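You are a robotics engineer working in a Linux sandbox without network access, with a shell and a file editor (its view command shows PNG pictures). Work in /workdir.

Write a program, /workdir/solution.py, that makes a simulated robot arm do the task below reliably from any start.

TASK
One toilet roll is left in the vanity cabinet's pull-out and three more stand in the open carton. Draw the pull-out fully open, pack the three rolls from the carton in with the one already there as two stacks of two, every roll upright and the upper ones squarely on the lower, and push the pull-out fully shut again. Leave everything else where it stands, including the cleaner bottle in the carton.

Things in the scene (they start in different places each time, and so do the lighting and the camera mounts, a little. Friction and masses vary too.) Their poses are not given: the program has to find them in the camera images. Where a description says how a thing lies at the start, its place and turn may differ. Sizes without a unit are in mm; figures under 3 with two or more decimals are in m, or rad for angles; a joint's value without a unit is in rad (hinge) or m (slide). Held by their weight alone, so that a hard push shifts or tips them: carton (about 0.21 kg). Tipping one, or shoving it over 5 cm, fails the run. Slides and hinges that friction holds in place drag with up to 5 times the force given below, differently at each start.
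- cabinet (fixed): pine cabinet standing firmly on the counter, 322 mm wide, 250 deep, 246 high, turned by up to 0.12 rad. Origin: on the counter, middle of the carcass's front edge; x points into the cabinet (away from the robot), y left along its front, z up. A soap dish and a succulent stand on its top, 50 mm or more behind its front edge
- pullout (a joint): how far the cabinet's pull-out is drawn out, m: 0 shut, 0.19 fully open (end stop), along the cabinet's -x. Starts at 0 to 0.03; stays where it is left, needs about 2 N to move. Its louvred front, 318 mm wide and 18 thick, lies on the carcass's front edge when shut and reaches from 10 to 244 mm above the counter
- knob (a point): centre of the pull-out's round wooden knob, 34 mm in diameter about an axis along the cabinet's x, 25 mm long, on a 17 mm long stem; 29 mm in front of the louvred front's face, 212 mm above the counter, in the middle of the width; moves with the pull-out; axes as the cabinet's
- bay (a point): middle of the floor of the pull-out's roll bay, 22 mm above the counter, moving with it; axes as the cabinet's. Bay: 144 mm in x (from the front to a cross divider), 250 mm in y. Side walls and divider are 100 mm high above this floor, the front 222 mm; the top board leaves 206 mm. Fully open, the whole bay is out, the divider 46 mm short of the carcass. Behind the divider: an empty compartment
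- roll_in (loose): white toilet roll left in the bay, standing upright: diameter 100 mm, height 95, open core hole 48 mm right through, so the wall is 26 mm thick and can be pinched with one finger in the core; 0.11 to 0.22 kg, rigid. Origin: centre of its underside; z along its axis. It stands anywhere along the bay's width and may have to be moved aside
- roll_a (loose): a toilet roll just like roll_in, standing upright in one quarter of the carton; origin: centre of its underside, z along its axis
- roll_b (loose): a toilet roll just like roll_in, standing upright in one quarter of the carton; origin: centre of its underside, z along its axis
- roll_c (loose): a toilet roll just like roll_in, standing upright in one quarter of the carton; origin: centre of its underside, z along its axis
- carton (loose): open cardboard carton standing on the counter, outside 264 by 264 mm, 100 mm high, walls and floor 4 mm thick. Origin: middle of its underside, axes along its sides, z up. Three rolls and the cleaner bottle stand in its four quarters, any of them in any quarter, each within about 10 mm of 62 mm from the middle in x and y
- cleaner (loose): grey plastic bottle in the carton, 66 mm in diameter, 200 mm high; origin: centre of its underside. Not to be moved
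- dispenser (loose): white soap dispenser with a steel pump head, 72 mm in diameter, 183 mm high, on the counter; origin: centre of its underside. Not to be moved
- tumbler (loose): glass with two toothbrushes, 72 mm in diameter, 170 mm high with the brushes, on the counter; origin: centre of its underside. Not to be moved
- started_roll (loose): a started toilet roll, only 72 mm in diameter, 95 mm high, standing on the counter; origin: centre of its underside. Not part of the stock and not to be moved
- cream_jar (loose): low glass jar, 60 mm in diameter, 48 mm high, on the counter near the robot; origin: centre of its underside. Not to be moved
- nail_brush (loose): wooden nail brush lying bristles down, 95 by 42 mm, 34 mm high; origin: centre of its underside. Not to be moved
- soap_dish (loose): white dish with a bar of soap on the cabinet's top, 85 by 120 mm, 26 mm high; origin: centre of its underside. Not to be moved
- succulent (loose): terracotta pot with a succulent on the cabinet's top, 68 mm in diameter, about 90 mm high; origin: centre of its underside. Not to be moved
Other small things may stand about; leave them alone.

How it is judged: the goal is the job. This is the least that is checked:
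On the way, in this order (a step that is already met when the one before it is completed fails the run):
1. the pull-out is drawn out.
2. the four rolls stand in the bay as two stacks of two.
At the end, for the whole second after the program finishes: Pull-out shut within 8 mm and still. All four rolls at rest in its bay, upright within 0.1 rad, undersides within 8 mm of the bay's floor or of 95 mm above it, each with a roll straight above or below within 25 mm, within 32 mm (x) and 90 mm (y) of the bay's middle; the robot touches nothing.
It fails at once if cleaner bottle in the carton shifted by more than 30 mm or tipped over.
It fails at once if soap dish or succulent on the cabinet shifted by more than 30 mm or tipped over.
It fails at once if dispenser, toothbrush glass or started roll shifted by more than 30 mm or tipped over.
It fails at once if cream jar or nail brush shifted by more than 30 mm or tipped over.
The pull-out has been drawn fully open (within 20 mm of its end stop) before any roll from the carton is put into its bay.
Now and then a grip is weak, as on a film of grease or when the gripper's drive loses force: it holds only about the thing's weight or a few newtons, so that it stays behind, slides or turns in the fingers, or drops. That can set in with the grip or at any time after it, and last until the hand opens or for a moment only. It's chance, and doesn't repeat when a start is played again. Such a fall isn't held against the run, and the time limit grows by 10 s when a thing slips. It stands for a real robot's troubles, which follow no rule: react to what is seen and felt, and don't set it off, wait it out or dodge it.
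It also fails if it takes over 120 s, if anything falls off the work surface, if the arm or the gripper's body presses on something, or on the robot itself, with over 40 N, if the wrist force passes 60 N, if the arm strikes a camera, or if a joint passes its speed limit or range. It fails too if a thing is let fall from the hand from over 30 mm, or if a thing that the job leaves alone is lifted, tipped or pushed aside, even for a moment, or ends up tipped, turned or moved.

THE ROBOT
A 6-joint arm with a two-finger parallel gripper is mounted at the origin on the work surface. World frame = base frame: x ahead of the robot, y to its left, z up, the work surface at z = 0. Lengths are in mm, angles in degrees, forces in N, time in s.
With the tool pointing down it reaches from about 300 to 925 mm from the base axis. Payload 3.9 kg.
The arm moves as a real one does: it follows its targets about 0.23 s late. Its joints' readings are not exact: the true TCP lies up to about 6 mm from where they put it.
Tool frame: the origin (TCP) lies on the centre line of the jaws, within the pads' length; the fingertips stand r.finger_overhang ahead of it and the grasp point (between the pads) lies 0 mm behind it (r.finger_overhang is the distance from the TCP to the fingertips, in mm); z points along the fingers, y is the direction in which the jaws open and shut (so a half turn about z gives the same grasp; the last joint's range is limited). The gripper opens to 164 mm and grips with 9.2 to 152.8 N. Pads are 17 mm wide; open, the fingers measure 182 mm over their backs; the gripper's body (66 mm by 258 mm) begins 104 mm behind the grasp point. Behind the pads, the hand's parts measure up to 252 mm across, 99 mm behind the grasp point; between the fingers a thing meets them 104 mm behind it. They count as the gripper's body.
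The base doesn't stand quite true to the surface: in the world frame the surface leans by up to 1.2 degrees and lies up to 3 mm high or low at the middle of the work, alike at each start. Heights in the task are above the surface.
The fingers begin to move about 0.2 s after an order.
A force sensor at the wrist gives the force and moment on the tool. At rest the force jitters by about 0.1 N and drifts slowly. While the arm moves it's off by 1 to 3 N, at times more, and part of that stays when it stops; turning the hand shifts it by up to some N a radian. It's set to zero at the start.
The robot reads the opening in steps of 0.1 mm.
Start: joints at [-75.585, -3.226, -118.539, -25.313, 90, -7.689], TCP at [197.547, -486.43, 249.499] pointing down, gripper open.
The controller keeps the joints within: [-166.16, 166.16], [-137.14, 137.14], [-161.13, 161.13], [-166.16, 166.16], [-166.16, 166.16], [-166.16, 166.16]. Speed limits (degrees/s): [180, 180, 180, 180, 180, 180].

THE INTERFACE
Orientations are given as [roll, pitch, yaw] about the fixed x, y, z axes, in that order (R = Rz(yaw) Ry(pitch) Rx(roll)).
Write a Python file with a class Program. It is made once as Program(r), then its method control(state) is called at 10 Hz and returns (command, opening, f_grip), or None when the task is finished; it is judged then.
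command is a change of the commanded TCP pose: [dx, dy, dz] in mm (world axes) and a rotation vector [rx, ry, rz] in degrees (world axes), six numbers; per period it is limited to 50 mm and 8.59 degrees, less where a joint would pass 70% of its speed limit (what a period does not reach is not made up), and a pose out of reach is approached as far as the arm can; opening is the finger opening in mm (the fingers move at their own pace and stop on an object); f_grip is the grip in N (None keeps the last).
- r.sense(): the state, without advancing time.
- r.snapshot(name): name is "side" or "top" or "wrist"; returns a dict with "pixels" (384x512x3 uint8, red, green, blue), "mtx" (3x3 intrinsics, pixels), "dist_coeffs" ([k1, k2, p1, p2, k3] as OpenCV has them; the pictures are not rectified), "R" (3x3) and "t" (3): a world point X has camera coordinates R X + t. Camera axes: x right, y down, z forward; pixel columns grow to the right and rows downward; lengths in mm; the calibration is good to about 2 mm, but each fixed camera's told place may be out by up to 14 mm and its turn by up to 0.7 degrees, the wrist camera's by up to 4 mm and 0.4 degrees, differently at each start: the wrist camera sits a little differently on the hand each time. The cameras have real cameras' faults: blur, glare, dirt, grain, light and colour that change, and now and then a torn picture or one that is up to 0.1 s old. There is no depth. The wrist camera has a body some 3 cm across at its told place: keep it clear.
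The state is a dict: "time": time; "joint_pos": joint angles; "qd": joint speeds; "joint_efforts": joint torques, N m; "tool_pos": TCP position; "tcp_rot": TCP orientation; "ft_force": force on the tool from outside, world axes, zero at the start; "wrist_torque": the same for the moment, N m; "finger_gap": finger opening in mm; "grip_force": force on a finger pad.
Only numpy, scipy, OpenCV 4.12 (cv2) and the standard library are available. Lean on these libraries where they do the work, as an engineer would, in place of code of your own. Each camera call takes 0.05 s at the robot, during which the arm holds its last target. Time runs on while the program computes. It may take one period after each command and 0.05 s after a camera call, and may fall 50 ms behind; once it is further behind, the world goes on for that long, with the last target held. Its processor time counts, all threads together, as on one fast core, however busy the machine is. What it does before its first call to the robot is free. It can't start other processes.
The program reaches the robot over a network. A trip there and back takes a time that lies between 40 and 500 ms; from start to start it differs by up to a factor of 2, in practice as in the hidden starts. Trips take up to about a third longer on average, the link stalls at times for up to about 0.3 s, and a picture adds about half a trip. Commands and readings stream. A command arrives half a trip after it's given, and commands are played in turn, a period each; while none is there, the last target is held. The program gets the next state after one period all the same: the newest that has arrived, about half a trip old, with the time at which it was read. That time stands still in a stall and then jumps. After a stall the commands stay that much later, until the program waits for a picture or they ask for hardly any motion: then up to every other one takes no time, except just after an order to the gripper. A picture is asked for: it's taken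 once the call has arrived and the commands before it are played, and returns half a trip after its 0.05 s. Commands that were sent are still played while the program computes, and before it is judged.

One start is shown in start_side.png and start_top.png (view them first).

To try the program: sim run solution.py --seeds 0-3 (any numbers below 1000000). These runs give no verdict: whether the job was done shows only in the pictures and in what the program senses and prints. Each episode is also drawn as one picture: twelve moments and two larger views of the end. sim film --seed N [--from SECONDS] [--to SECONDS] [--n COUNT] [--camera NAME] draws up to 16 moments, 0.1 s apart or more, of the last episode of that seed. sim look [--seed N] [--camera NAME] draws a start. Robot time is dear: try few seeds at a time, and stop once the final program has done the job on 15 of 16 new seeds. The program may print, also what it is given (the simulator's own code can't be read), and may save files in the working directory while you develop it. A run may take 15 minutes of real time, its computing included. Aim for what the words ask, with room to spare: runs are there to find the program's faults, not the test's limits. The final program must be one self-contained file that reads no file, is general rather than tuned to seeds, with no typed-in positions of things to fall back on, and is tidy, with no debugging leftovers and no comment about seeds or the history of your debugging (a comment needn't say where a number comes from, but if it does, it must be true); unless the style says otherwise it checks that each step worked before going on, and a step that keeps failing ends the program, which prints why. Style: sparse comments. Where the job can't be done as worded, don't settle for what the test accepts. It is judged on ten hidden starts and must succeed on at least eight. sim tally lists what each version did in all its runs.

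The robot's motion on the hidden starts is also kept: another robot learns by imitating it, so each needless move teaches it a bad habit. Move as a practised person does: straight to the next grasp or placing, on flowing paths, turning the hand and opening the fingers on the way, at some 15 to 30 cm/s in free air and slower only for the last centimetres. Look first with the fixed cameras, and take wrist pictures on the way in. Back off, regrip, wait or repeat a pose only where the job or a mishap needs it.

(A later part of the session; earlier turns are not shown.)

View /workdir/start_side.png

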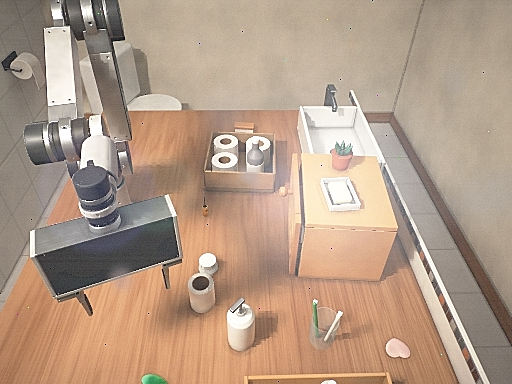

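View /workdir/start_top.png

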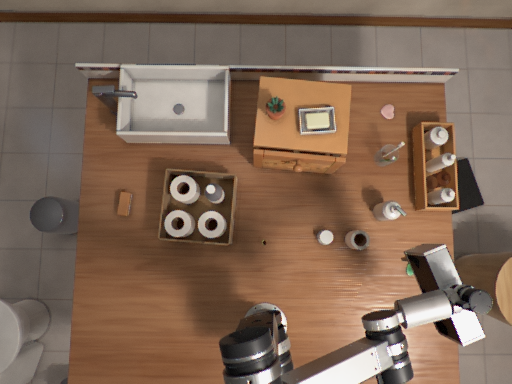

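```bash
cd /workdir; python3 -c "
from u import *
log,sh,no=load(runs()[-1]); dump(log,3,15.5); dump(log,18,25); dump(log,45,53)
tile([c['pixels'][:250] for n,c,t in sh[1:]],3)"
```

View /workdir/m.png

View /workdir/pics/film_15_1.png

```text
3.03 [514.33 -96.48 283.36   0.1 ] [ 498.62 -116.14  285.57] op 62.0 62.0 0.0 [ 1.5  1.7 -0.3] [ 0.11 -0.08  0.01] 0.06
3.50 [518.87 -99.8  279.13   0.11] [ 512.26 -100.79  283.98] op 62.0 62.0 0.0 [ 0.3  1.2 -0. ] [-0.01 -0.01  0.02] 0.0
3.60 [ 526.36 -105.28  271.53    0.11] [ 512.47 -100.58  283.98] op 62.0 62.0 0.0 [ 0.4  1.2 -0.2] [ 0.   -0.    0.01] 0.0
3.69 [ 532.46 -109.74  260.43    0.12] [ 512.64 -100.56  283.92] op 62.0 62.0 0.0 [ 0.1  1.2 -0.1] [-0.    0.01  0.02] 0.0
3.79 [ 535.   -111.6   247.32    0.12] [ 513.5  -100.86  283.31] op 62.0 62.0 0.0 [0.2 1.6 0.1] [0.01 0.04 0.02] 0.0
3.90 [ 535.11 -111.68  233.75    0.12] [ 516.18 -102.17  281.  ] op 62.0 62.0 0.0 [-0.8  1.7  0.5] [0.04 0.06 0.03] 0.0
3.99 [ 535.11 -111.68  221.59    0.12] [ 520.41 -105.12  276.88] op 62.0 62.0 0.0 [-0.9  1.4  0.6] [0.02 0.02 0.01] 0.0
4.10 [ 535.11 -111.68  214.29    0.12] [ 527.02 -109.77  269.46] op 62.0 62.0 0.0 [0.6 1.  0.8] [-0.04 -0.05  0.02] 0.0
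4.20 [ 535.11 -111.68  211.53    0.12] [ 531.78 -113.17  259.29] op 62.0 62.0 0.0 [0.6 0.1 0.5] [-0.05 -0.05  0.02] 0.0
4.30 [ 535.11 -111.68  209.72    0.12] [ 534.32 -114.93  247.27] op 62.0 62.0 0.0 [ 1.3  1.  -0.3] [-0.04 -0.05  0.02] 0.0
4.40 [ 535.11 -111.68  209.72    0.12] [ 535.54 -115.69  235.72] op 0.0 62.0 0.0 [0.4 1.1 0.7] [-0.02 -0.03  0.02] 0.0
4.49 [ 535.11 -111.68  209.72    0.12] [ 535.89 -115.84  226.09] op 0.0 62.0 0.0 [ 0.6  1.4 -0.2] [-0.01 -0.02  0.01] 0.0
4.59 [ 535.11 -111.68  209.72    0.12] [ 535.79 -115.78  218.21] op 0.0 62.0 0.0 [ 0.4  0.6 -0.2] [ 0.   -0.01  0.02] 0.0
4.69 [ 535.11 -111.68  209.72    0.12] [ 535.63 -115.72  213.39] op 0.0 62.0 0.0 [ 0.6  0.5 -0.8] [-0.01 -0.01  0.01] 0.0
4.80 [ 535.11 -111.68  209.72    0.12] [ 535.49 -115.68  210.56] op 0.0 62.0 0.0 [0.4 1.2 0. ] [-0.01 -0.01  0.02] 0.0
4.90 [ 535.11 -111.68  209.72    0.12] [ 535.39 -115.69  209.43] op 0.0 53.9 0.0 [0.4 1.  0.3] [-0.02 -0.01  0.02] 0.0
5.00 [ 535.11 -111.68  209.72    0.12] [ 535.37 -115.72  208.96] op 0.0 39.8 0.0 [0.3 0.7 0.3] [-0.01 -0.01  0.01] 0.0
5.10 [ 533.08 -111.92  209.72    0.12] [ 535.38 -116.01  208.86] op 0.0 32.2 20.0 [1.  1.4 0.8] [ 0.09 -0.18  0.05] 0.0
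5.20 [ 529.54 -112.35  209.72    0.12] [ 535.38 -115.99  208.82] op 0.0 32.2 20.0 [0.5 1.5 2.2] [ 0.17 -0.04  0.03] 0.0
5.30 [ 522.68 -113.18  209.72    0.12] [ 535.4  -115.99  208.84] op 0.0 32.2 20.0 [0.1 1.1 3.1] [0.06 0.05 0.05] 0.0
5.40 [ 513.03 -114.34  209.72    0.12] [ 535.37 -115.98  208.79] op 0.0 32.2 20.0 [0.2 0.6 4.4] [-0.04  0.02  0.05] 0.0
5.50 [ 500.63 -115.84  209.72    0.12] [ 535.31 -115.99  208.82] op 0.0 32.2 20.0 [ 7.4 -1.   2.4] [-0.48 -1.77  0.02] 0.0
5.60 [ 486.38 -117.56  209.72    0.12] [ 533.73 -116.18  208.82] op 0.0 32.2 20.0 [ 7.  -0.3  3.3] [-0.42 -1.72  0.01] 0.0
5.70 [ 472.05 -119.29  209.72    0.12] [ 530.   -116.55  208.81] op 0.0 32.2 20.0 [ 7.2 -0.7  3. ] [-0.4  -1.79 -0.  ] 0.0
5.80 [ 457.73 -121.02  209.72    0.12] [ 523.75 -117.28  208.84] op 0.0 32.2 20.0 [ 8.  -0.4  2.9] [-0.34 -1.83 -0.  ] 0.0
5.89 [ 443.4  -122.75  209.72    0.12] [ 515.66 -118.19  208.85] op 0.0 32.2 20.0 [7.5 0.4 2.1] [-0.23 -1.83  0.01] 0.0
5.99 [ 429.07 -124.47  209.72    0.12] [ 504.64 -119.49  208.92] op 0.0 32.2 20.0 [6.5 0.2 1.1] [-0.05 -1.81 -0.01] 0.0
6.10 [ 414.74 -126.2   209.72    0.12] [ 490.73 -121.07  208.96] op 0.0 32.2 20.0 [6.9 2.  1.3] [ 0.1  -1.73 -0.01] 0.0
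6.20 [ 400.41 -127.93  209.72    0.12] [ 477.   -122.67  209.02] op 0.0 32.2 20.0 [6.3 2.9 1.8] [ 0.23 -1.69  0.  ] 0.0
6.30 [ 387.06 -129.54  209.72    0.12] [ 462.95 -124.29  209.06] op 0.0 32.2 20.0 [7.  2.7 1.2] [ 0.37 -1.66 -0.02] 0.0
6.40 [ 376.41 -130.83  209.72    0.12] [ 448.74 -125.89  209.05] op 0.0 32.2 20.0 [6.7 4.4 2.7] [ 0.51 -1.65 -0.03] 0.0
6.50 [ 368.54 -131.78  209.72    0.12] [ 434.53 -127.54  209.13] op 0.0 32.2 20.0 [7.  3.3 2.1] [ 0.66 -1.62 -0.03] 0.0
6.60 [ 363.59 -132.38  209.72    0.12] [ 420.3  -129.18  209.18] op 0.0 32.2 20.0 [6.3 4.7 2.7] [ 0.8  -1.58 -0.04] 0.0
6.70 [ 361.22 -132.66  209.72    0.12] [ 406.39 -130.78  209.19] op 0.0 32.2 20.0 [4.5 3.6 4.8] [ 1.   -1.48 -0.04] 0.0
6.80 [ 360.03 -132.81  209.72    0.12] [ 393.68 -132.25  209.2 ] op 0.0 32.2 20.0 [5.  6.4 4.2] [ 1.15 -1.37 -0.03] 0.0
6.89 [ 358.83 -132.95  209.72    0.12] [ 383.82 -133.39  209.26] op 0.0 32.2 20.0 [5.2 5.8 6. ] [ 1.27 -1.29 -0.03] 0.0
6.99 [ 357.64 -133.09  209.72    0.12] [ 375.4  -134.35  209.26] op 0.0 32.2 20.0 [5.  6.6 7.5] [ 1.38 -1.24 -0.04] 0.0
7.10 [ 356.45 -133.24  209.72    0.12] [ 369.18 -135.08  209.27] op 0.0 32.2 20.0 [4.5 6.9 8.4] [ 1.43 -1.22 -0.04] 0.0
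7.20 [ 355.26 -133.38  209.72    0.12] [ 365.71 -135.47  209.32] op 0.0 32.2 20.0 [4.6 7.  8.4] [ 1.47 -1.26 -0.04] 0.0
7.30 [ 354.07 -133.53  209.72    0.12] [ 363.49 -135.72  209.3 ] op 0.0 32.2 20.0 [5.1 6.5 8.7] [ 1.46 -1.29 -0.02] 0.0
7.39 [ 352.88 -133.67  209.72    0.12] [ 361.98 -135.9   209.31] op 0.0 32.2 20.0 [5.2 6.6 9.1] [ 1.48 -1.32 -0.03] 0.0
7.50 [ 351.69 -133.81  209.72    0.12] [ 360.49 -136.08  209.31] op 0.0 32.2 20.0 [5.1 7.1 9.6] [ 1.51 -1.3  -0.03] 0.0
7.60 [ 350.49 -133.96  209.72    0.12] [ 359.25 -136.21  209.33] op 0.0 32.2 20.0 [5.3 7.3 9.3] [ 1.53 -1.31 -0.04] 0.0
7.70 [ 349.3  -134.1   209.72    0.12] [ 358.07 -136.37  209.35] op 0.0 32.2 20.0 [5.5 7.1 9.5] [ 1.54 -1.32 -0.04] 0.0
7.80 [ 349.3  -134.1   209.72    0.12] [ 356.87 -136.52  209.37] op 0.0 32.2 20.0 [ 5.4  7.3 10.1] [ 1.57 -1.3  -0.04] 0.0
7.89 [ 349.3  -134.1   209.72    0.12] [ 355.84 -136.6   209.37] op 62.0 32.2 20.0 [13.9  4.6  3.1] [ 0.77 -3.5  -0.1 ] 0.0
7.99 [ 349.3  -134.1   209.72    0.12] [ 355.59 -136.52  209.65] op 62.0 32.3 20.0 [ 36.6  -7.5 -16.8] [-2.29 -9.37  0.05] 0.0
8.09 [ 349.3  -134.1   209.72    0.12] [ 354.97 -136.57  209.8 ] op 62.0 32.3 20.0 [ 38.8  -7.3 -17.4] [-2.21 -9.94  0.01] 0.0
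8.20 [ 349.3  -134.1   209.72    0.12] [ 354.32 -136.69  210.04] op 62.0 32.3 20.0 [ 37.4  -6.4 -15.6] [-1.99 -9.59 -0.03] 0.0
8.29 [ 349.3  -134.1   209.72    0.12] [ 354.   -136.71  210.07] op 62.0 32.3 20.0 [ 37.2  -6.4 -14.9] [-1.96 -9.61 -0.05] 0.0
8.40 [ 349.3  -134.1   212.39    0.12] [ 349.81 -137.67  207.58] op 62.0 40.3 0.0 [-0.4  1.  -1.1] [-0.03  0.1   0.02] 0.0
8.50 [ 349.3  -134.1   219.16    0.12] [ 349.49 -137.64  207.42] op 62.0 54.5 0.0 [0.4 1.1 0. ] [-0.02 -0.01  0.02] 0.0
8.60 [ 349.3  -134.1   230.91    0.12] [ 349.45 -137.78  207.63] op 62.0 61.1 0.0 [ 0.1  1.3 -0.1] [-0.02 -0.01  0.02] 0.0
8.70 [ 349.3  -134.1   247.36    0.12] [ 349.32 -137.85  207.69] op 62.0 61.9 0.0 [0.3 1.  0. ] [-0.02 -0.02  0.01] 0.0
8.79 [ 349.3  -134.1   263.82    0.12] [ 348.74 -137.55  207.75] op 62.0 62.0 0.0 [ 0.2  1.4 -1. ] [-0.    0.02  0.02] 0.0
8.90 [ 349.3  -134.1   275.56    0.12] [ 348.77 -137.66  211.07] op 62.0 62.0 0.0 [-0.2  0.7 -1.3] [-0.02 -0.01  0.02] 0.0
9.00 [ 349.3  -134.1   282.34    0.12] [ 349.08 -138.01  218.02] op 62.0 62.0 0.0 [ 0.1  0.7 -1.4] [-0.01 -0.01  0.01] 0.0
9.10 [ 349.3  -134.1   285.      0.12] [ 349.38 -138.37  228.83] op 62.0 62.0 0.0 [ 0.2  0.4 -0.9] [-0.  0. -0.] 0.0
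9.19 [ 352.13 -133.47  285.      0.12] [ 349.63 -138.73  241.38] op 46.0 62.0 0.0 [0.8 0.9 0.6] [-0.01 -0.01  0.02] 0.04
9.65 [ 360.25 -131.65  285.      0.12] [ 349.46 -139.3   281.04] op 46.0 62.0 0.0 [0.5 0.9 0.5] [-0.02 -0.01  0.02] 0.0
9.76 [ 373.86 -128.61  285.      0.12] [ 349.36 -139.29  282.27] op 46.0 62.0 0.0 [0.4 1.1 0.5] [-0.01  0.    0.03] 0.0
9.87 [ 392.81 -124.38  285.      0.12] [ 349.4  -139.3   282.82] op 46.0 62.0 0.0 [ 0.2  1.1 -0. ] [-0.01 -0.    0.02] 0.0
9.95 [ 413.53 -119.75  285.      0.12] [ 350.   -139.33  283.25] op 46.0 62.0 0.0 [-0.7  0.8  0.1] [-0.03  0.08  0.01] 0.0
10.07 [ 433.63 -115.25  284.52    0.12] [ 354.51 -138.34  283.35] op 46.0 51.7 0.0 [-0.2  0.7  0. ] [-0.04  0.1   0.01] 0.0
10.17 [ 448.75 -111.87  278.37    0.12] [ 363.14 -136.61  283.54] op 46.0 46.7 0.0 [-0.9  1.   0.9] [-0.05  0.11  0.03] 0.0
10.27 [ 459.34 -109.5   264.77    0.11] [ 376.41 -133.88  283.8 ] op 46.0 46.1 0.0 [0.2 0.  1.1] [-0.04  0.09  0.02] 0.0
10.37 [ 464.92 -108.26  244.79    0.11] [ 393.27 -130.33  283.99] op 46.0 46.0 0.0 [0.3 0.4 0.7] [-0.02  0.03  0.01] 0.0
10.46 [ 466.23 -107.96  223.62    0.11] [ 410.33 -126.73  283.9 ] op 46.0 46.0 0.0 [0.9 0.9 1.2] [ 0.   -0.02  0.02] 0.0
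10.57 [ 466.23 -107.96  202.39    0.11] [ 429.62 -122.51  281.26] op 46.0 46.0 0.0 [1.  1.2 0.3] [ 0.   -0.07  0.02] 0.0
10.66 [ 466.23 -107.96  181.15    0.11] [ 443.38 -119.34  274.7 ] op 46.0 46.0 0.0 [0.6 0.6 1.2] [ 0.02 -0.09  0.01] 0.0
10.77 [ 466.23 -107.96  159.92    0.11] [ 456.2  -116.81  261.88] op 46.0 46.0 0.0 [0.6 1.7 1.1] [ 0.01 -0.13  0.02] 0.0
10.86 [ 466.23 -107.96  138.69    0.11] [ 462.39 -115.16  245.91] op 46.0 46.0 0.0 [0.4 1.9 1.2] [ 0.02 -0.08  0.02] 0.0
10.97 [ 466.23 -107.96  118.71    0.11] [ 466.1  -114.04  224.49] op 46.0 46.0 0.0 [0.8 1.4 1.8] [ 0.01 -0.05  0.02] 0.0
11.07 [ 466.23 -107.96  103.99    0.11] [ 467.65 -113.38  203.76] op 46.0 46.0 0.0 [-0.8  1.2  1. ] [ 0.01 -0.02  0.02] 0.0
11.16 [ 466.23 -107.96   94.95    0.11] [ 468.34 -112.96  184.45] op 46.0 46.0 0.0 [ 0.6  0.6 -0.4] [ 0.   -0.01  0.02] 0.0
11.27 [ 466.23 -107.96   91.47    0.11] [ 468.71 -112.54  161.49] op 46.0 46.0 0.0 [0.9 1.  0.1] [0.01 0.01 0.02] 0.0
11.36 [ 466.23 -107.96   89.54    0.11] [ 468.8  -112.2   142.52] op 46.0 46.0 0.0 [ 1.1  1.4 -0.6] [ 0.   -0.01  0.02] 0.0
11.46 [ 466.23 -107.96   89.54    0.11] [ 468.52 -111.77  123.95] op 0.0 46.0 0.0 [ 0.8  0.6 -1.1] [-0.   -0.01  0.02] 0.0
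11.57 [ 466.23 -107.96   89.54    0.11] [ 468.05 -111.33  108.51] op 0.0 46.0 0.0 [ 0.2  0.7 -1.4] [-0.02 -0.01  0.03] 0.0
11.67 [ 466.23 -107.96   89.54    0.11] [ 467.73 -111.03   99.46] op 0.0 46.0 0.0 [-0.3  0.2 -1. ] [-0.01  0.    0.01] 0.0
11.76 [ 466.23 -107.96   89.54    0.11] [ 467.48 -110.77   94.34] op 0.0 46.0 0.0 [ 0.8  0.8 -0.5] [-0.   -0.01  0.02] 0.0
11.87 [ 466.23 -107.96   89.54    0.11] [ 467.03 -110.42   90.96] op 0.0 46.0 0.0 [-0.   0.7 -0. ] [-0.01  0.02  0.  ] 0.0
11.97 [ 466.23 -107.96   89.54    0.11] [ 466.79 -110.19   89.59] op 0.0 37.9 0.0 [ 0.6  0.4 -0. ] [ 0.01 -0.01  0.01] 0.0
12.05 [ 466.3  -107.67   92.07    0.11] [ 466.77 -110.12   89.14] op 0.0 27.4 19.4 [-0.4  1.3  3.6] [0.01 0.28 0.06] 0.0
12.17 [ 466.99 -104.84   96.25    0.11] [ 466.94 -110.25   89.17] op 0.0 27.2 19.2 [-3.4  0.4  7.9] [-0.03  0.99  0.03] 0.0
12.26 [468.78 -97.41  97.54   0.11] [ 466.97 -110.23   89.12] op 0.0 27.2 19.2 [-4.   0.5  8.8] [-0.03  1.16  0.04] 0.0
12.37 [470.19 -91.56  97.54   0.11] [ 466.96 -110.24   89.09] op 0.0 27.2 19.2 [-4.1  0.3  9. ] [-0.03  1.2   0.05] 0.0
12.47 [470.78 -89.08  97.54   0.11] [ 466.62 -110.02   89.19] op 0.0 27.2 18.7 [ 1.3 -0.4  1.3] [-0.32 -0.26  0.  ] 0.0
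12.57 [470.78 -89.08  96.15   0.11] [ 465.41 -108.34   89.98] op 0.0 27.2 18.8 [-0.2  0.6 -1.7] [-0.12  0.06  0.02] 0.0
12.67 [470.78 -89.08  93.93   0.11] [ 466.69 -105.21   92.82] op 0.0 27.2 18.8 [ 0.4  0.6 -0.3] [-0.12 -0.01  0.04] 0.0
12.77 [470.78 -89.08  92.54   0.11] [ 468.28 -100.34   94.79] op 0.0 27.2 18.8 [-0.3  0.6 -0.7] [-0.05 -0.03  0.02] 0.0
12.87 [470.78 -89.08  91.34   0.11] [469.54 -95.87  95.74] op 0.0 27.2 18.8 [ 0.8  1.4 -1.5] [-0.01 -0.03  0.01] 0.0
12.97 [470.78 -89.08  90.14   0.11] [470.2  -93.14  95.88] op 0.0 27.2 18.8 [ 0.4  1.5 -1.2] [-0.02  0.01  0.02] 0.0
13.06 [470.78 -89.08  88.94   0.11] [471.04 -92.14  95.62] op 0.0 27.2 18.8 [ 0.2  1.1 -1.3] [-0.05 -0.03  0.02] 0.0
13.16 [470.78 -89.08  87.74   0.11] [471.69 -91.75  94.54] op 0.0 27.2 18.8 [ 0.2  0.9 -1.1] [-0.07 -0.03  0.01] 0.0
13.26 [470.78 -89.08  86.54   0.11] [471.43 -91.37  92.8 ] op 0.0 27.2 18.8 [ 0.6  1.4 -1.6] [-0.05 -0.    0.02] 0.0
13.37 [470.78 -89.08  85.34   0.11] [471.2  -91.2   91.12] op 0.0 27.2 18.8 [ 0.6  1.2 -1.2] [-0.06 -0.    0.  ] 0.0
13.47 [470.78 -89.08  84.14   0.11] [471.05 -91.11  89.7 ] op 0.0 27.2 18.8 [ 0.4  0.8 -1.1] [-0.07 -0.02  0.02] 0.0
13.57 [470.78 -89.08  84.14   0.11] [471.84 -91.35  89.33] op 36.0 27.2 19.3 [-5.3  3.1 16.2] [0.8  1.51 0.06] 0.0
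13.67 [470.78 -89.08  84.14   0.11] [473.08 -91.36  89.22] op 36.0 27.2 19.4 [-5.2  4.6 23.9] [1.21 1.58 0.1 ] 0.0
13.76 [470.78 -89.08  84.14   0.11] [474.16 -91.34  89.05] op 36.0 27.2 19.6 [-5.6  5.9 31.2] [1.56 1.59 0.11] 0.0
13.87 [470.78 -89.08  84.14   0.11] [475.5  -91.26  88.91] op 36.0 27.2 20.0 [-5.7  7.3 38.6] [2.04 1.56 0.21] 0.0
13.96 [470.78 -89.08  84.14   0.11] [476.26 -91.19  88.81] op 36.0 27.2 20.1 [-5.9  8.2 42.2] [2.29 1.47 0.24] 0.0
14.07 [470.78 -89.08  87.08   0.11] [472.12 -90.61  84.64] op 36.0 33.7 0.0 [-0.8  1.1 -1.3] [0.05 0.13 0.03] 0.01
14.16 [470.78 -89.08  95.65   0.11] [471.37 -90.41  83.66] op 36.0 35.6 0.0 [0.4 1.2 0.2] [-0.01 -0.    0.01] 0.0
14.27 [470.78 -89.08 109.99   0.11] [471.16 -90.47  83.37] op 36.0 36.0 0.0 [0.5 1.  0.1] [-0.01 -0.    0.01] 0.0
14.36 [470.78 -89.08 130.07   0.11] [471.09 -90.52  83.3 ] op 36.0 36.0 0.0 [0.3 1.1 0.2] [-0.01 -0.01  0.02] 0.0
14.47 [470.78 -89.08 155.44   0.11] [470.37 -90.33  83.44] op 36.0 36.0 0.0 [ 0.5  1.5 -0.7] [-0.04 -0.04  0.01] 0.0
14.56 [470.79 -89.07 178.14   0.11] [469.66 -90.27  86.19] op 36.0 36.0 0.0 [ 0.   1.7 -1.6] [-0.01  0.02  0.01] 0.0
14.67 [471.86 -85.77 195.71   0.11] [470.15 -90.69  95.04] op 36.0 36.0 0.0 [ 0.7  1.  -1. ] [-0.01 -0.    0.02] 0.0
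14.76 [475.2  -75.45 209.03   0.08] [470.45 -91.01 106.81] op 36.0 36.0 0.0 [ 0.9  1.3 -1.5] [-0.01  0.    0.02] 0.0
14.86 [480.53 -58.99 217.84   0.04] [470.95 -91.52 124.61] op 36.0 36.0 0.0 [0.4 0.9 0.4] [-0.    0.01  0.02] 0.0
14.95 [487.56 -37.3  222.64  -0.02] [471.53 -92.   144.  ] op 36.0 36.0 0.0 [-0.4 -0.1 -0.8] [-0.03  0.01  0.01] 0.0
15.07 [495.   -14.33 223.99  -0.08] [472.14 -91.88 168.45] op 36.0 36.0 0.0 [ 0.3 -0.2  1.4] [-0.12  0.02  0.01] 0.0
15.17 [502.45   8.68 224.    -0.13] [473.42 -88.   186.49] op 36.0 36.0 0.0 [-0.2 -0.7  0.4] [-0.14  0.04  0.02] 0.0
15.27 [509.9   31.69 224.    -0.19] [476.25 -78.91 200.8 ] op 46.0 36.0 0.0 [-0.6  0.8  0.9] [-0.14  0.06  0.04] 0.0
15.36 [517.35  54.69 224.    -0.25] [480.5  -65.86 210.5 ] op 46.0 36.0 0.0 [ 0.7 -1.   1. ] [-0.11  0.04  0.01] 0.0
15.46 [524.8   77.7  224.    -0.31] [486.44 -47.5  217.52] op 46.0 36.0 0.0 [-0.5  0.2  0.6] [-0.06  0.03  0.02] 0.0
18.01 [569.03 229.04  74.37  -0.7 ] [570.98 226.36 156.97] op 46.0 46.0 0.0 [-0.1  0.5 -0.2] [-0.01  0.01  0.01] 0.0
18.12 [569.03 229.04  71.08  -0.7 ] [570.39 226.61 138.61] op 46.0 46.0 0.0 [1.1 0.2 0.5] [-0.01 -0.    0.01] 0.0
18.23 [569.03 229.04  69.17  -0.7 ] [570.04 226.88 120.22] op 46.0 46.0 0.0 [-0.1  0.2  0.5] [0.01 0.01 0.01] 0.0
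18.31 [569.03 229.04  69.17  -0.7 ] [569.79 227.02 106.87] op 0.0 46.0 0.0 [ 0.7  0.8 -1.2] [-0.02 -0.    0.01] 0.0
18.43 [569.03 229.04  69.17  -0.7 ] [569.4  227.15  91.56] op 0.0 46.0 0.0 [ 0.3  0.6 -0.8] [-0.    0.01  0.01] 0.0
18.52 [569.03 229.04  69.17  -0.7 ] [569.16 227.25  83.  ] op 0.0 46.0 0.0 [-0.1  0.6 -0.2] [-0.01  0.01  0.01] 0.0
18.62 [569.03 229.04  69.17  -0.7 ] [569.22 227.34  78.14] op 0.0 46.0 0.0 [ 0.3  0.1 -0.7] [-0.01 -0.01  0.01] 0.0
18.72 [569.03 229.04  69.17  -0.7 ] [569.24 227.41  75.86] op 0.0 46.0 0.0 [ 0.5 -0.  -0.3] [-0.01 -0.    0.01] 0.0
< truncated lines 127-133 >
...03 229.04 147.88  -0.7 ] [568.08 227.24  74.81] op 0.0 25.3 18.4 [ 0.8 -0.1 -1.9] [ 0.01 -0.01  0.  ] 0.0
19.52 [568.89 228.89 169.28  -0.7 ] [567.72 227.14  79.37] op 0.0 25.3 18.4 [ 0.2 -0.2 -2.6] [ 0.03 -0.01  0.02] 0.0
19.62 [564.96 224.75 186.36  -0.68] [568.26 227.27  89.18] op 0.0 25.3 18.4 [-0.2  0.4 -2. ] [ 0.04 -0.04  0.  ] 0.0
19.73 [555.85 215.14 198.57  -0.66] [568.5  227.37 103.74] op 0.0 25.3 18.4 [ 0.   0.2 -2.4] [ 0.04 -0.01  0.  ] 0.0
19.82 [542.45 201.01 206.08  -0.62] [568.89 227.28 123.23] op 0.0 25.3 18.4 [ 1.7 -0.3 -1.3] [ 0.03 -0.03  0.  ] 0.0
19.93 [525.49 183.11 209.56  -0.57] [569.3  227.   145.09] op 0.0 25.3 18.4 [ 0.5  0.3 -1.4] [ 0.07 -0.06  0.01] 0.0
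20.02 [508.14 164.31 210.    -0.52] [568.13 225.26 165.69] op 0.0 25.3 18.4 [ 0.7  1.4 -0.8] [ 0.12 -0.11 -0.  ] 0.0
20.12 [493.17 143.78 210.    -0.47] [563.82 220.4  183.14] op 0.0 25.3 18.4 [0.6 2.2 0.4] [ 0.15 -0.13  0.01] 0.0
20.23 [481.4  121.41 210.    -0.42] [556.53 211.63 197.46] op 0.0 25.3 18.4 [1.7 3.  0.9] [ 0.17 -0.15  0.01] 0.0
20.32 [473.09  97.58 210.    -0.37] [544.59 198.54 206.57] op 0.0 25.3 18.4 [ 1.4  0.9 -0.3] [ 0.12 -0.07  0.02] 0.0
20.43 [468.27  72.75 210.    -0.31] [529.77 182.31 211.48] op 0.0 25.3 18.4 [ 1.9  2.3 -1.8] [ 0.09 -0.02  0.01] 0.0
20.52 [466.72  47.37 210.    -0.26] [515.62 165.53 213.57] op 0.0 25.3 18.4 [0.4 1.4 0.3] [0.08 0.02 0.01] 0.0
20.62 [467.78  21.8  210.    -0.21] [500.07 143.72 214.21] op 0.0 25.3 18.4 [-1.1 -1.  -0.9] [0.08 0.06 0.  ] 0.0
20.73 [469.25  -3.77 210.    -0.16] [488.27 121.86 214.17] op 0.0 25.3 18.4 [-0.   0.2 -0.8] [0.08 0.08 0.01] 0.0
20.82 [470.72 -29.34 210.    -0.12] [479.48  98.68 213.78] op 0.0 25.3 18.4 [-1.   0.3 -0.4] [0.06 0.08 0.01] 0.0
20.93 [472.19 -54.92 210.    -0.07] [473.88  74.52 213.23] op 0.0 25.3 18.4 [-0.4 -0.2 -1.2] [0.05 0.09 0.02] 0.0
21.02 [473.67 -80.49 210.    -0.02] [471.26  49.79 212.68] op 0.0 25.3 18.4 [ 0.1  1.4 -1. ] [0.04 0.05 0.01] 0.0
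21.12 [ 475.06 -104.73  210.      0.03] [470.78  24.7  212.15] op 0.0 25.3 18.4 [ 0.1  1.8 -0.6] [0.05 0.03 0.02] 0.0
21.21 [ 476.16 -123.78  210.      0.07] [471.17   3.59 211.91] op 0.0 25.3 18.5 [ 0.   1.  -0.4] [ 0.03 -0.1   0.02] 0.0
21.32 [ 476.94 -137.39  210.      0.09] [471.16 -23.65 210.54] op 0.0 25.3 18.4 [-0.5  0.3 -1.9] [0.03 0.01 0.02] 0.0
21.42 [ 477.41 -145.55  210.      0.11] [472.29 -48.97 209.95] op 0.0 25.3 18.4 [ 0.4  1.2 -0.5] [ 0.03 -0.01  0.02] 0.0
21.52 [ 477.57 -148.29  210.      0.11] [473.83 -76.03 209.6 ] op 0.0 25.3 18.4 [-0.4  0.3 -1.3] [-0.04 -0.    0.03] 0.0
21.62 [ 477.57 -148.29  207.68    0.11] [475.   -98.96 209.17] op 0.0 25.3 18.4 [-0.1 -1.1 -1.7] [-0.09 -0.01  0.02] 0.03
22.08 [ 477.57 -148.29  202.8     0.11] [ 477.26 -149.37  208.23] op 0.0 25.3 18.4 [ 0.8  0.7 -1.1] [-0.03 -0.    0.01] 0.0
22.18 [ 477.57 -148.29  193.92    0.11] [ 477.4  -150.94  208.14] op 0.0 25.3 18.4 [ 0.4  1.1 -1.1] [0.01 0.   0.02] 0.0
22.27 [ 477.57 -148.29  181.48    0.11] [ 477.52 -151.62  208.05] op 0.0 25.3 18.4 [ 0.6  0.8 -0.8] [0.02 0.   0.02] 0.0
22.38 [ 477.57 -148.29  167.33    0.11] [ 478.27 -152.27  207.82] op 0.0 25.3 18.4 [ 0.6  0.8 -0.1] [ 0.02 -0.03  0.03] 0.0
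22.48 [ 477.57 -148.29  153.17    0.11] [ 478.54 -152.5   205.86] op 0.0 25.3 18.4 [0.8 0.9 0.1] [0.03 0.   0.01] 0.0
22.57 [ 477.57 -148.29  139.01    0.11] [ 478.31 -152.36  200.49] op 0.0 25.3 18.4 [0.9 1.7 0.2] [ 0.04 -0.01  0.01] 0.0
22.68 [ 477.57 -148.29  124.85    0.11] [ 478.2  -152.28  191.24] op 0.0 25.3 18.4 [0.8 0.4 0.3] [0.04 0.01 0.01] 0.0
22.78 [ 477.57 -148.29  112.05    0.11] [ 478.17 -152.3   179.92] op 0.0 25.3 18.4 [0.5 1.2 0. ] [0.03 0.   0.01] 0.0
22.88 [ 477.57 -148.29  102.77    0.11] [ 478.19 -152.31  167.05] op 0.0 25.3 18.4 [ 0.5  1.4 -0.7] [ 0.02 -0.03  0.02] 0.0
22.97 [ 477.57 -148.29   97.24    0.11] [ 478.17 -152.28  155.69] op 0.0 25.3 18.4 [ 0.9  1.4 -0.2] [ 0.02 -0.    0.02] 0.0
23.07 [ 477.57 -148.29   94.9     0.11] [ 478.14 -152.19  140.6 ] op 0.0 25.3 18.4 [ 0.3  1.6 -1.4] [ 0.03 -0.01  0.03] 0.0
23.18 [ 477.57 -148.29   93.72    0.11] [ 478.04 -151.94  125.86] op 0.0 25.3 18.4 [ 1.3  1.2 -1.3] [ 0.03 -0.    0.03] 0.0
23.28 [ 477.57 -148.29   92.54    0.11] [ 477.9  -151.68  113.93] op 0.0 25.3 18.4 [-0.   1.4 -0.9] [ 0.03 -0.01  0.03] 0.0
23.38 [ 477.57 -148.29   91.34    0.11] [ 477.69 -151.45  105.34] op 0.0 25.3 18.4 [ 0.1  0.6 -1.5] [ 0.02 -0.01  0.02] 0.0
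23.48 [ 477.57 -148.29   90.14    0.11] [ 477.58 -151.15   98.58] op 0.0 25.3 18.4 [ 0.3  0.8 -1.8] [0.03 0.01 0.01] 0.0
23.58 [ 477.57 -148.29   88.94    0.11] [ 477.66 -150.86   95.07] op 0.0 25.3 18.4 [-0.1  1.2 -1.1] [0.04 0.   0.02] 0.0
23.68 [ 477.57 -148.29   87.74    0.11] [ 477.7  -150.67   93.02] op 0.0 25.3 18.4 [ 0.4  0.9 -1. ] [ 0.03 -0.01  0.02] 0.0
23.77 [ 477.57 -148.29   86.54    0.11] [ 477.77 -150.44   91.38] op 0.0 25.3 18.4 [ 0.5  0.9 -1. ] [ 0.04 -0.01  0.01] 0.0
23.88 [ 477.57 -148.29   85.34    0.11] [ 477.75 -150.28   89.85] op 0.0 25.3 18.4 [ 0.5  1.1 -1.1] [0.02 0.01 0.02] 0.0
23.98 [ 477.57 -148.29   84.14    0.11] [ 477.76 -150.25   88.58] op 0.0 25.3 18.4 [ 0.7  1.5 -0.9] [0.02 0.   0.02] 0.0
24.08 [ 477.57 -148.29   82.94    0.11] [ 477.73 -150.19   87.31] op 0.0 25.3 18.4 [ 0.3  0.9 -1.2] [0.03 0.   0.01] 0.0
24.18 [ 477.57 -148.29   82.94    0.11] [ 477.87 -150.26   86.28] op 36.0 25.3 17.8 [-6.1  2.9 12.6] [0.61 1.69 0.03] 0.0
24.28 [ 477.57 -148.29   82.94    0.11] [ 479.11 -150.27   86.24] op 36.0 25.3 18.1 [-5.7  6.  21.2] [1.62 1.75 0.02] 0.0
24.38 [ 477.57 -148.29   82.94    0.11] [ 480.44 -150.16   86.17] op 36.0 25.3 18.3 [-6.3  8.7 30. ] [2.37 1.87 0.04] 0.0
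24.48 [ 477.57 -148.29   82.94    0.11] [ 481.65 -150.03   86.09] op 36.0 25.3 18.9 [-2.4  9.3 30.8] [2.59 0.98 0.07] 0.0
24.57 [ 477.57 -148.29   82.94    0.11] [ 482.29 -149.9    85.81] op 36.0 25.2 19.6 [-6.2 11.6 40.2] [3.26 1.89 0.12] 0.0
24.68 [ 477.57 -148.29   85.93    0.11] [ 478.94 -149.72   82.41] op 36.0 32.6 0.0 [-0.4  1.6 -1.5] [0.02 0.11 0.02] 0.02
24.78 [ 477.57 -148.29   94.86    0.11] [ 478.22 -149.43   81.37] op 36.0 35.6 0.0 [ 0.4  1.3 -0.1] [-0.01  0.    0.02] 0.0
24.87 [ 477.57 -148.29  109.76    0.11] [ 478.07 -149.47   81.15] op 36.0 36.0 0.0 [0.3 1.  0.2] [-0.01 -0.01  0.01] 0.0
24.98 [ 477.57 -148.29  130.62    0.11] [ 477.94 -149.7    81.1 ] op 36.0 36.0 0.0 [0.6 0.8 0.2] [-0.02 -0.03  0.02] 0.0
45.02 [470.71 -89.11 241.7    0.11] [470.12 -92.31 177.92] op 36.0 36.0 0.0 [ 0.5  0.7 -1.3] [-0.    0.01  0.02] 0.0
45.10 [466.71 -90.61 257.54   0.11] [469.8  -92.22 180.2 ] op 36.0 36.0 0.0 [-0.3  0.9 -1. ] [ 0.   -0.    0.02] 0.0
45.22 [455.98 -94.65 269.77   0.11] [470.39 -92.39 188.9 ] op 36.0 36.0 0.0 [ 0.   0.5 -1.1] [-0.02 -0.01  0.02] 0.0
45.32 [ 439.21 -100.95  278.2     0.11] [470.76 -92.56 200.88] op 62.0 36.0 0.0 [ 1.2  1.1 -1.9] [-0.   -0.02  0.02] 0.0
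45.41 [ 416.84 -109.35  283.18    0.11] [471.1  -92.71 215.43] op 62.0 36.0 0.0 [0.4 1.1 0.6] [ 0.01 -0.04  0.01] 0.0
45.52 [ 394.97 -117.57  284.86    0.11] [470.17 -93.55 234.24] op 62.0 36.0 0.0 [0.4 1.  0.5] [ 0.03 -0.12  0.01] 0.0
45.62 [ 377.91 -123.98  285.      0.11] [465.42 -95.65 249.93] op 62.0 36.0 0.0 [2.2 0.8 1.3] [ 0.04 -0.14  0.01] 0.0
45.71 [ 365.76 -128.55  285.      0.11] [456.58 -99.21 261.8 ] op 62.0 36.0 0.0 [1.8 1.  0.3] [ 0.05 -0.14  0.01] 0.0
45.82 [ 358.58 -131.25  285.      0.11] [ 440.82 -105.99  273.16] op 62.0 44.2 0.0 [1.4 1.1 1.3] [ 0.01 -0.13  0.02] 0.0
45.91 [ 355.95 -132.24  285.      0.11] [ 423.74 -112.9   279.36] op 62.0 56.8 0.0 [0.2 0.4 0.7] [-0.01 -0.02  0.02] 0.0
46.00 [ 355.95 -132.24  285.      0.11] [ 405.9  -119.69  282.49] op 62.0 61.2 0.0 [ 0.4 -0.4  1. ] [-0.03  0.06  0.02] 0.0
46.12 [ 355.95 -132.24  285.      0.11] [ 386.09 -127.    284.13] op 62.0 61.9 0.0 [0.7 1.2 0.2] [-0.05  0.1   0.03] 0.0
46.21 [ 357.48 -132.07  282.63    0.11] [ 374.17 -131.26  284.44] op 62.0 62.0 0.0 [-0.5  0.6  0.5] [-0.05  0.11  0.02] 0.07
46.66 [ 361.39 -131.63  276.13    0.11] [ 356.62 -137.27  283.39] op 62.0 62.0 0.0 [0.  0.8 0.1] [-0.02  0.01  0.01] 0.0
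46.77 [ 366.33 -131.07  264.52    0.11] [ 356.29 -137.38  283.33] op 62.0 62.0 0.0 [0.4 0.6 0.2] [-0.01 -0.01  0.01] 0.0
46.86 [ 369.12 -130.76  250.88    0.11] [ 356.18 -137.4   283.29] op 62.0 62.0 0.0 [0.6 0.9 0.3] [-0.02 -0.03  0.01] 0.0
46.97 [ 369.46 -130.72  236.94    0.11] [ 356.47 -137.47  282.39] op 62.0 62.0 0.0 [-0.7  0.8  1.1] [-0.02  0.05  0.01] 0.0
47.06 [ 369.46 -130.72  224.06    0.11] [ 358.4  -137.5   279.55] op 62.0 62.0 0.0 [-0.2  1.2  1.3] [-0.02  0.03  0.02] 0.0
47.17 [ 369.46 -130.72  216.11    0.11] [ 362.19 -137.07  272.07] op 62.0 62.0 0.0 [0.3 0.8 0.3] [-0.02 -0.01  0.01] 0.0
47.26 [ 369.46 -130.72  213.07    0.11] [ 365.36 -136.58  262.63] op 62.0 62.0 0.0 [0.6 1.2 1.5] [-0.01 -0.03  0.01] 0.0
47.37 [ 369.46 -130.72  211.21    0.11] [ 367.85 -136.11  249.36] op 62.0 62.0 0.0 [0.9 0.6 1.3] [-0.01 -0.04  0.01] 0.0
47.47 [ 369.46 -130.72  211.21    0.11] [ 368.9  -135.75  236.6 ] op 0.0 62.0 0.0 [0.7 1.1 0.7] [-0.02 -0.03  0.01] 0.0
47.57 [ 369.46 -130.72  211.21    0.11] [ 369.19 -135.37  225.6 ] op 0.0 62.0 0.0 [ 1.2  0.5 -0.6] [-0.01 -0.02  0.01] 0.0
47.67 [ 369.46 -130.72  211.21    0.11] [ 369.27 -135.12  218.11] op 0.0 62.0 0.0 [ 0.1  0.7 -0.1] [0.   0.   0.02] 0.0
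47.75 [ 369.46 -130.72  211.21    0.11] [ 369.38 -134.99  214.25] op 0.0 62.0 0.0 [0.5 1.2 0.3] [-0.02 -0.02  0.02] 0.0
47.86 [ 369.46 -130.72  211.21    0.11] [ 369.47 -134.87  211.52] op 0.0 62.0 0.0 [0.5 1.1 0.3] [-0.02 -0.02  0.02] 0.0
47.96 [ 369.46 -130.72  211.21    0.11] [ 369.52 -134.84  210.46] op 0.0 53.9 0.0 [0.7 1.  0.4] [-0.01 -0.02  0.02] 0.0
48.07 [ 369.46 -130.72  211.21    0.11] [ 369.56 -134.79  209.97] op 0.0 38.6 0.0 [0.7 0.9 0.6] [-0.02 -0.02  0.02] 0.0
48.17 [ 371.47 -130.48  211.21    0.11] [ 369.59 -134.97  209.89] op 0.0 32.2 20.0 [0.7 0.6 1.6] [-0.11 -0.05  0.02] 0.0
48.27 [ 374.89 -130.07  211.21    0.11] [ 369.6  -135.02  209.9 ] op 0.0 32.2 20.0 [-0.4  1.2  3.4] [0.09 0.25 0.03] 0.0
48.37 [ 381.5  -129.27  211.21    0.11] [ 369.6  -134.98  209.86] op 0.0 32.2 20.0 [-1.2  1.6  4.6] [0.13 0.47 0.03] 0.0
48.46 [ 390.88 -128.14  211.21    0.11] [ 369.64 -135.    209.84] op 0.0 32.2 20.0 [-3.5  1.5  7.5] [0.16 1.07 0.04] 0.0
48.55 [ 402.92 -126.69  211.21    0.11] [ 370.11 -134.95  209.8 ] op 0.0 32.2 20.0 [-5.8  1.1 14.8] [0.17 1.66 0.06] 0.0
48.67 [ 416.91 -125.    211.21    0.11] [ 372.14 -134.7   209.74] op 0.0 32.2 20.0 [-6.5  0.3 14. ] [0.02 1.69 0.06] 0.0
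48.77 [ 431.03 -123.29  211.21    0.11] [ 375.92 -134.26  209.76] op 0.0 32.2 20.0 [-6.   1.  14.1] [0.04 1.77 0.07] 0.0
48.87 [ 445.15 -121.59  211.21    0.11] [ 382.09 -133.54  209.74] op 0.0 32.2 20.0 [-6.8  0.6 14.2] [-0.02  1.83  0.06] 0.0
48.97 [ 459.27 -119.89  211.21    0.11] [ 390.83 -132.57  209.76] op 0.0 32.2 20.0 [-7.4  0.2 12.4] [-0.1   1.85  0.06] 0.0
49.07 [ 473.38 -118.18  211.21    0.11] [ 401.83 -131.28  209.68] op 0.0 32.2 20.0 [-6.5 -1.1 12.1] [-0.21  1.77  0.07] 0.0
49.17 [ 487.5  -116.48  211.21    0.11] [ 414.44 -129.84  209.67] op 0.0 32.2 20.0 [-6.2 -1.2 10.5] [-0.33  1.71  0.05] 0.0
49.27 [ 501.62 -114.77  211.21    0.11] [ 427.85 -128.29  209.63] op 0.0 32.2 20.0 [-6.1 -1.5  9.9] [-0.46  1.68  0.07] 0.0
49.37 [ 514.49 -113.22  211.21    0.11] [ 441.64 -126.73  209.61] op 0.0 32.2 20.0 [-6.3 -1.8  8.8] [-0.6   1.65  0.06] 0.0
49.47 [ 524.67 -111.99  211.21    0.11] [ 455.55 -125.08  209.51] op 0.0 32.2 20.0 [-6.2 -2.4  8.2] [-0.72  1.63  0.08] 0.0
49.56 [ 532.23 -111.08  211.21    0.11] [ 468.38 -123.64  209.5 ] op 0.0 32.2 20.0 [-6.2 -2.   8.3] [-0.82  1.61  0.07] 0.0
49.66 [ 536.85 -110.52  211.21    0.11] [ 482.44 -122.02  209.49] op 0.0 32.3 20.0 [-6.6 -4.1  7.1] [-0.94  1.55  0.06] 0.0
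49.76 [ 539.04 -110.26  211.21    0.11] [ 496.1  -120.48  209.48] op 0.0 32.3 20.0 [-5.6 -4.8  7.4] [-1.07  1.45  0.06] 0.0
49.86 [ 540.22 -110.12  211.21    0.11] [ 508.53 -119.05  209.4 ] op 0.0 32.3 20.0 [-4.5 -4.   7.5] [-1.18  1.34  0.07] 0.0
49.97 [ 541.4  -109.97  211.21    0.11] [ 519.8  -117.76  209.41] op 0.0 32.3 20.0 [-4.8 -4.3  7.7] [-1.3   1.26  0.08] 0.0
50.07 [ 542.59 -109.83  211.21    0.11] [ 527.64 -116.85  209.38] op 0.0 32.3 20.0 [-3.8 -4.6  6.8] [-1.37  1.2   0.09] 0.0
50.17 [ 543.78 -109.69  211.21    0.11] [ 532.95 -116.24  209.31] op 0.0 32.3 20.0 [-3.8 -4.8  6.5] [-1.39  1.21  0.08] 0.0
50.27 [ 544.97 -109.54  211.21    0.11] [ 536.3  -115.87  209.33] op 0.0 32.3 20.0 [-4.1 -4.9  6.2] [-1.38  1.26  0.09] 0.0
50.37 [ 546.16 -109.4   211.21    0.11] [ 538.47 -115.61  209.34] op 0.0 32.3 20.0 [-4.9 -4.9  6.2] [-1.38  1.3   0.09] 0.0
50.46 [ 547.35 -109.25  211.21    0.11] [ 539.95 -115.43  209.32] op 0.0 32.3 20.0 [-5.1 -5.   6.2] [-1.38  1.34  0.1 ] 0.0
50.56 [ 548.55 -109.11  211.21    0.11] [ 541.32 -115.31  209.34] op 0.0 32.3 20.0 [-4.8 -5.1  6.3] [-1.4   1.32  0.08] 0.0
50.67 [ 549.74 -108.97  211.21    0.11] [ 542.63 -115.14  209.31] op 0.0 32.3 20.0 [-4.7 -5.3  6.1] [-1.38  1.33  0.08] 0.0
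50.77 [ 550.93 -108.82  211.21    0.11] [ 543.89 -114.98  209.33] op 0.0 32.3 20.0 [-4.8 -5.5  5.9] [-1.39  1.34  0.07] 0.0
50.87 [ 550.93 -108.82  211.21    0.11] [ 545.02 -114.9   209.29] op 0.0 32.3 20.0 [-10.   -4.1   9.4] [-1.13  2.97  0.08] 0.0
50.97 [ 550.93 -108.82  211.21    0.11] [ 545.27 -114.91  209.12] op 62.0 32.2 20.0 [-30.4   1.   26.3] [0.22 8.13 0.08] 0.0
51.06 [ 550.93 -108.82  211.21    0.11] [ 545.73 -114.85  208.84] op 62.0 32.2 20.0 [-32.    0.8  24.4] [0.07 8.48 0.11] 0.0
51.17 [ 550.93 -108.82  211.21    0.11] [ 546.54 -114.77  208.43] op 62.0 32.2 20.0 [-33.1   0.7  23.1] [-0.02  8.79  0.11] 0.0
51.27 [ 550.93 -108.82  211.21    0.11] [ 547.1  -114.65  208.2 ] op 62.0 32.2 20.0 [-32.1   0.7  21.4] [-0.08  8.55  0.14] 0.0
51.37 [ 550.93 -108.82  211.21    0.11] [ 547.37 -114.66  208.08] op 62.0 32.2 20.0 [-34.4   0.5  23.1] [-0.03  9.18  0.11] 0.0
51.47 [ 550.93 -108.82  213.87    0.11] [ 549.56 -112.55  208.53] op 62.0 41.4 0.0 [0.6 1.6 0.4] [ 0.05 -0.06  0.03] 0.0
51.56 [ 550.93 -108.82  220.43    0.11] [ 550.03 -112.46  208.74] op 62.0 54.4 0.0 [ 0.2  0.8 -0.1] [-0.   -0.02  0.01] 0.0
51.67 [ 550.93 -108.82  231.98    0.11] [ 550.48 -112.49  209.18] op 62.0 61.2 0.0 [0.2 0.9 0.1] [-0.02 -0.01  0.02] 0.0
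51.77 [ 550.93 -108.82  248.1     0.11] [ 550.74 -112.54  209.45] op 62.0 61.9 0.0 [ 0.1  1.2 -0.1] [-0.    0.01  0.01] 0.0
51.85 [ 550.93 -108.82  264.22    0.11] [ 551.13 -112.66  210.13] op 62.0 62.0 0.0 [0.7 0.6 0.2] [-0.02 -0.04 -0.  ] 0.0
51.96 [ 550.93 -108.82  275.78    0.11] [ 551.   -112.62  213.08] op 62.0 62.0 0.0 [-0.5  1.2 -0.7] [-0.01 -0.01  0.02] 0.0
52.06 [ 550.93 -108.82  282.34    0.11] [ 551.06 -112.66  219.73] op 62.0 62.0 0.0 [-0.3  0.7 -1. ] [-0.01 -0.    0.02] 0.0
52.17 [ 550.93 -108.82  285.      0.11] [ 551.35 -112.76  231.54] op 62.0 62.0 0.0 [ 0.   0.4 -0.2] [-0.01  0.    0.02] 0.0
52.27 [ 550.93 -108.82  285.      0.11] [ 551.68 -112.86  245.28] op 62.0 62.0 0.0 [-0.1  1.1  0.1] [-0.    0.    0.02] 0.03
```

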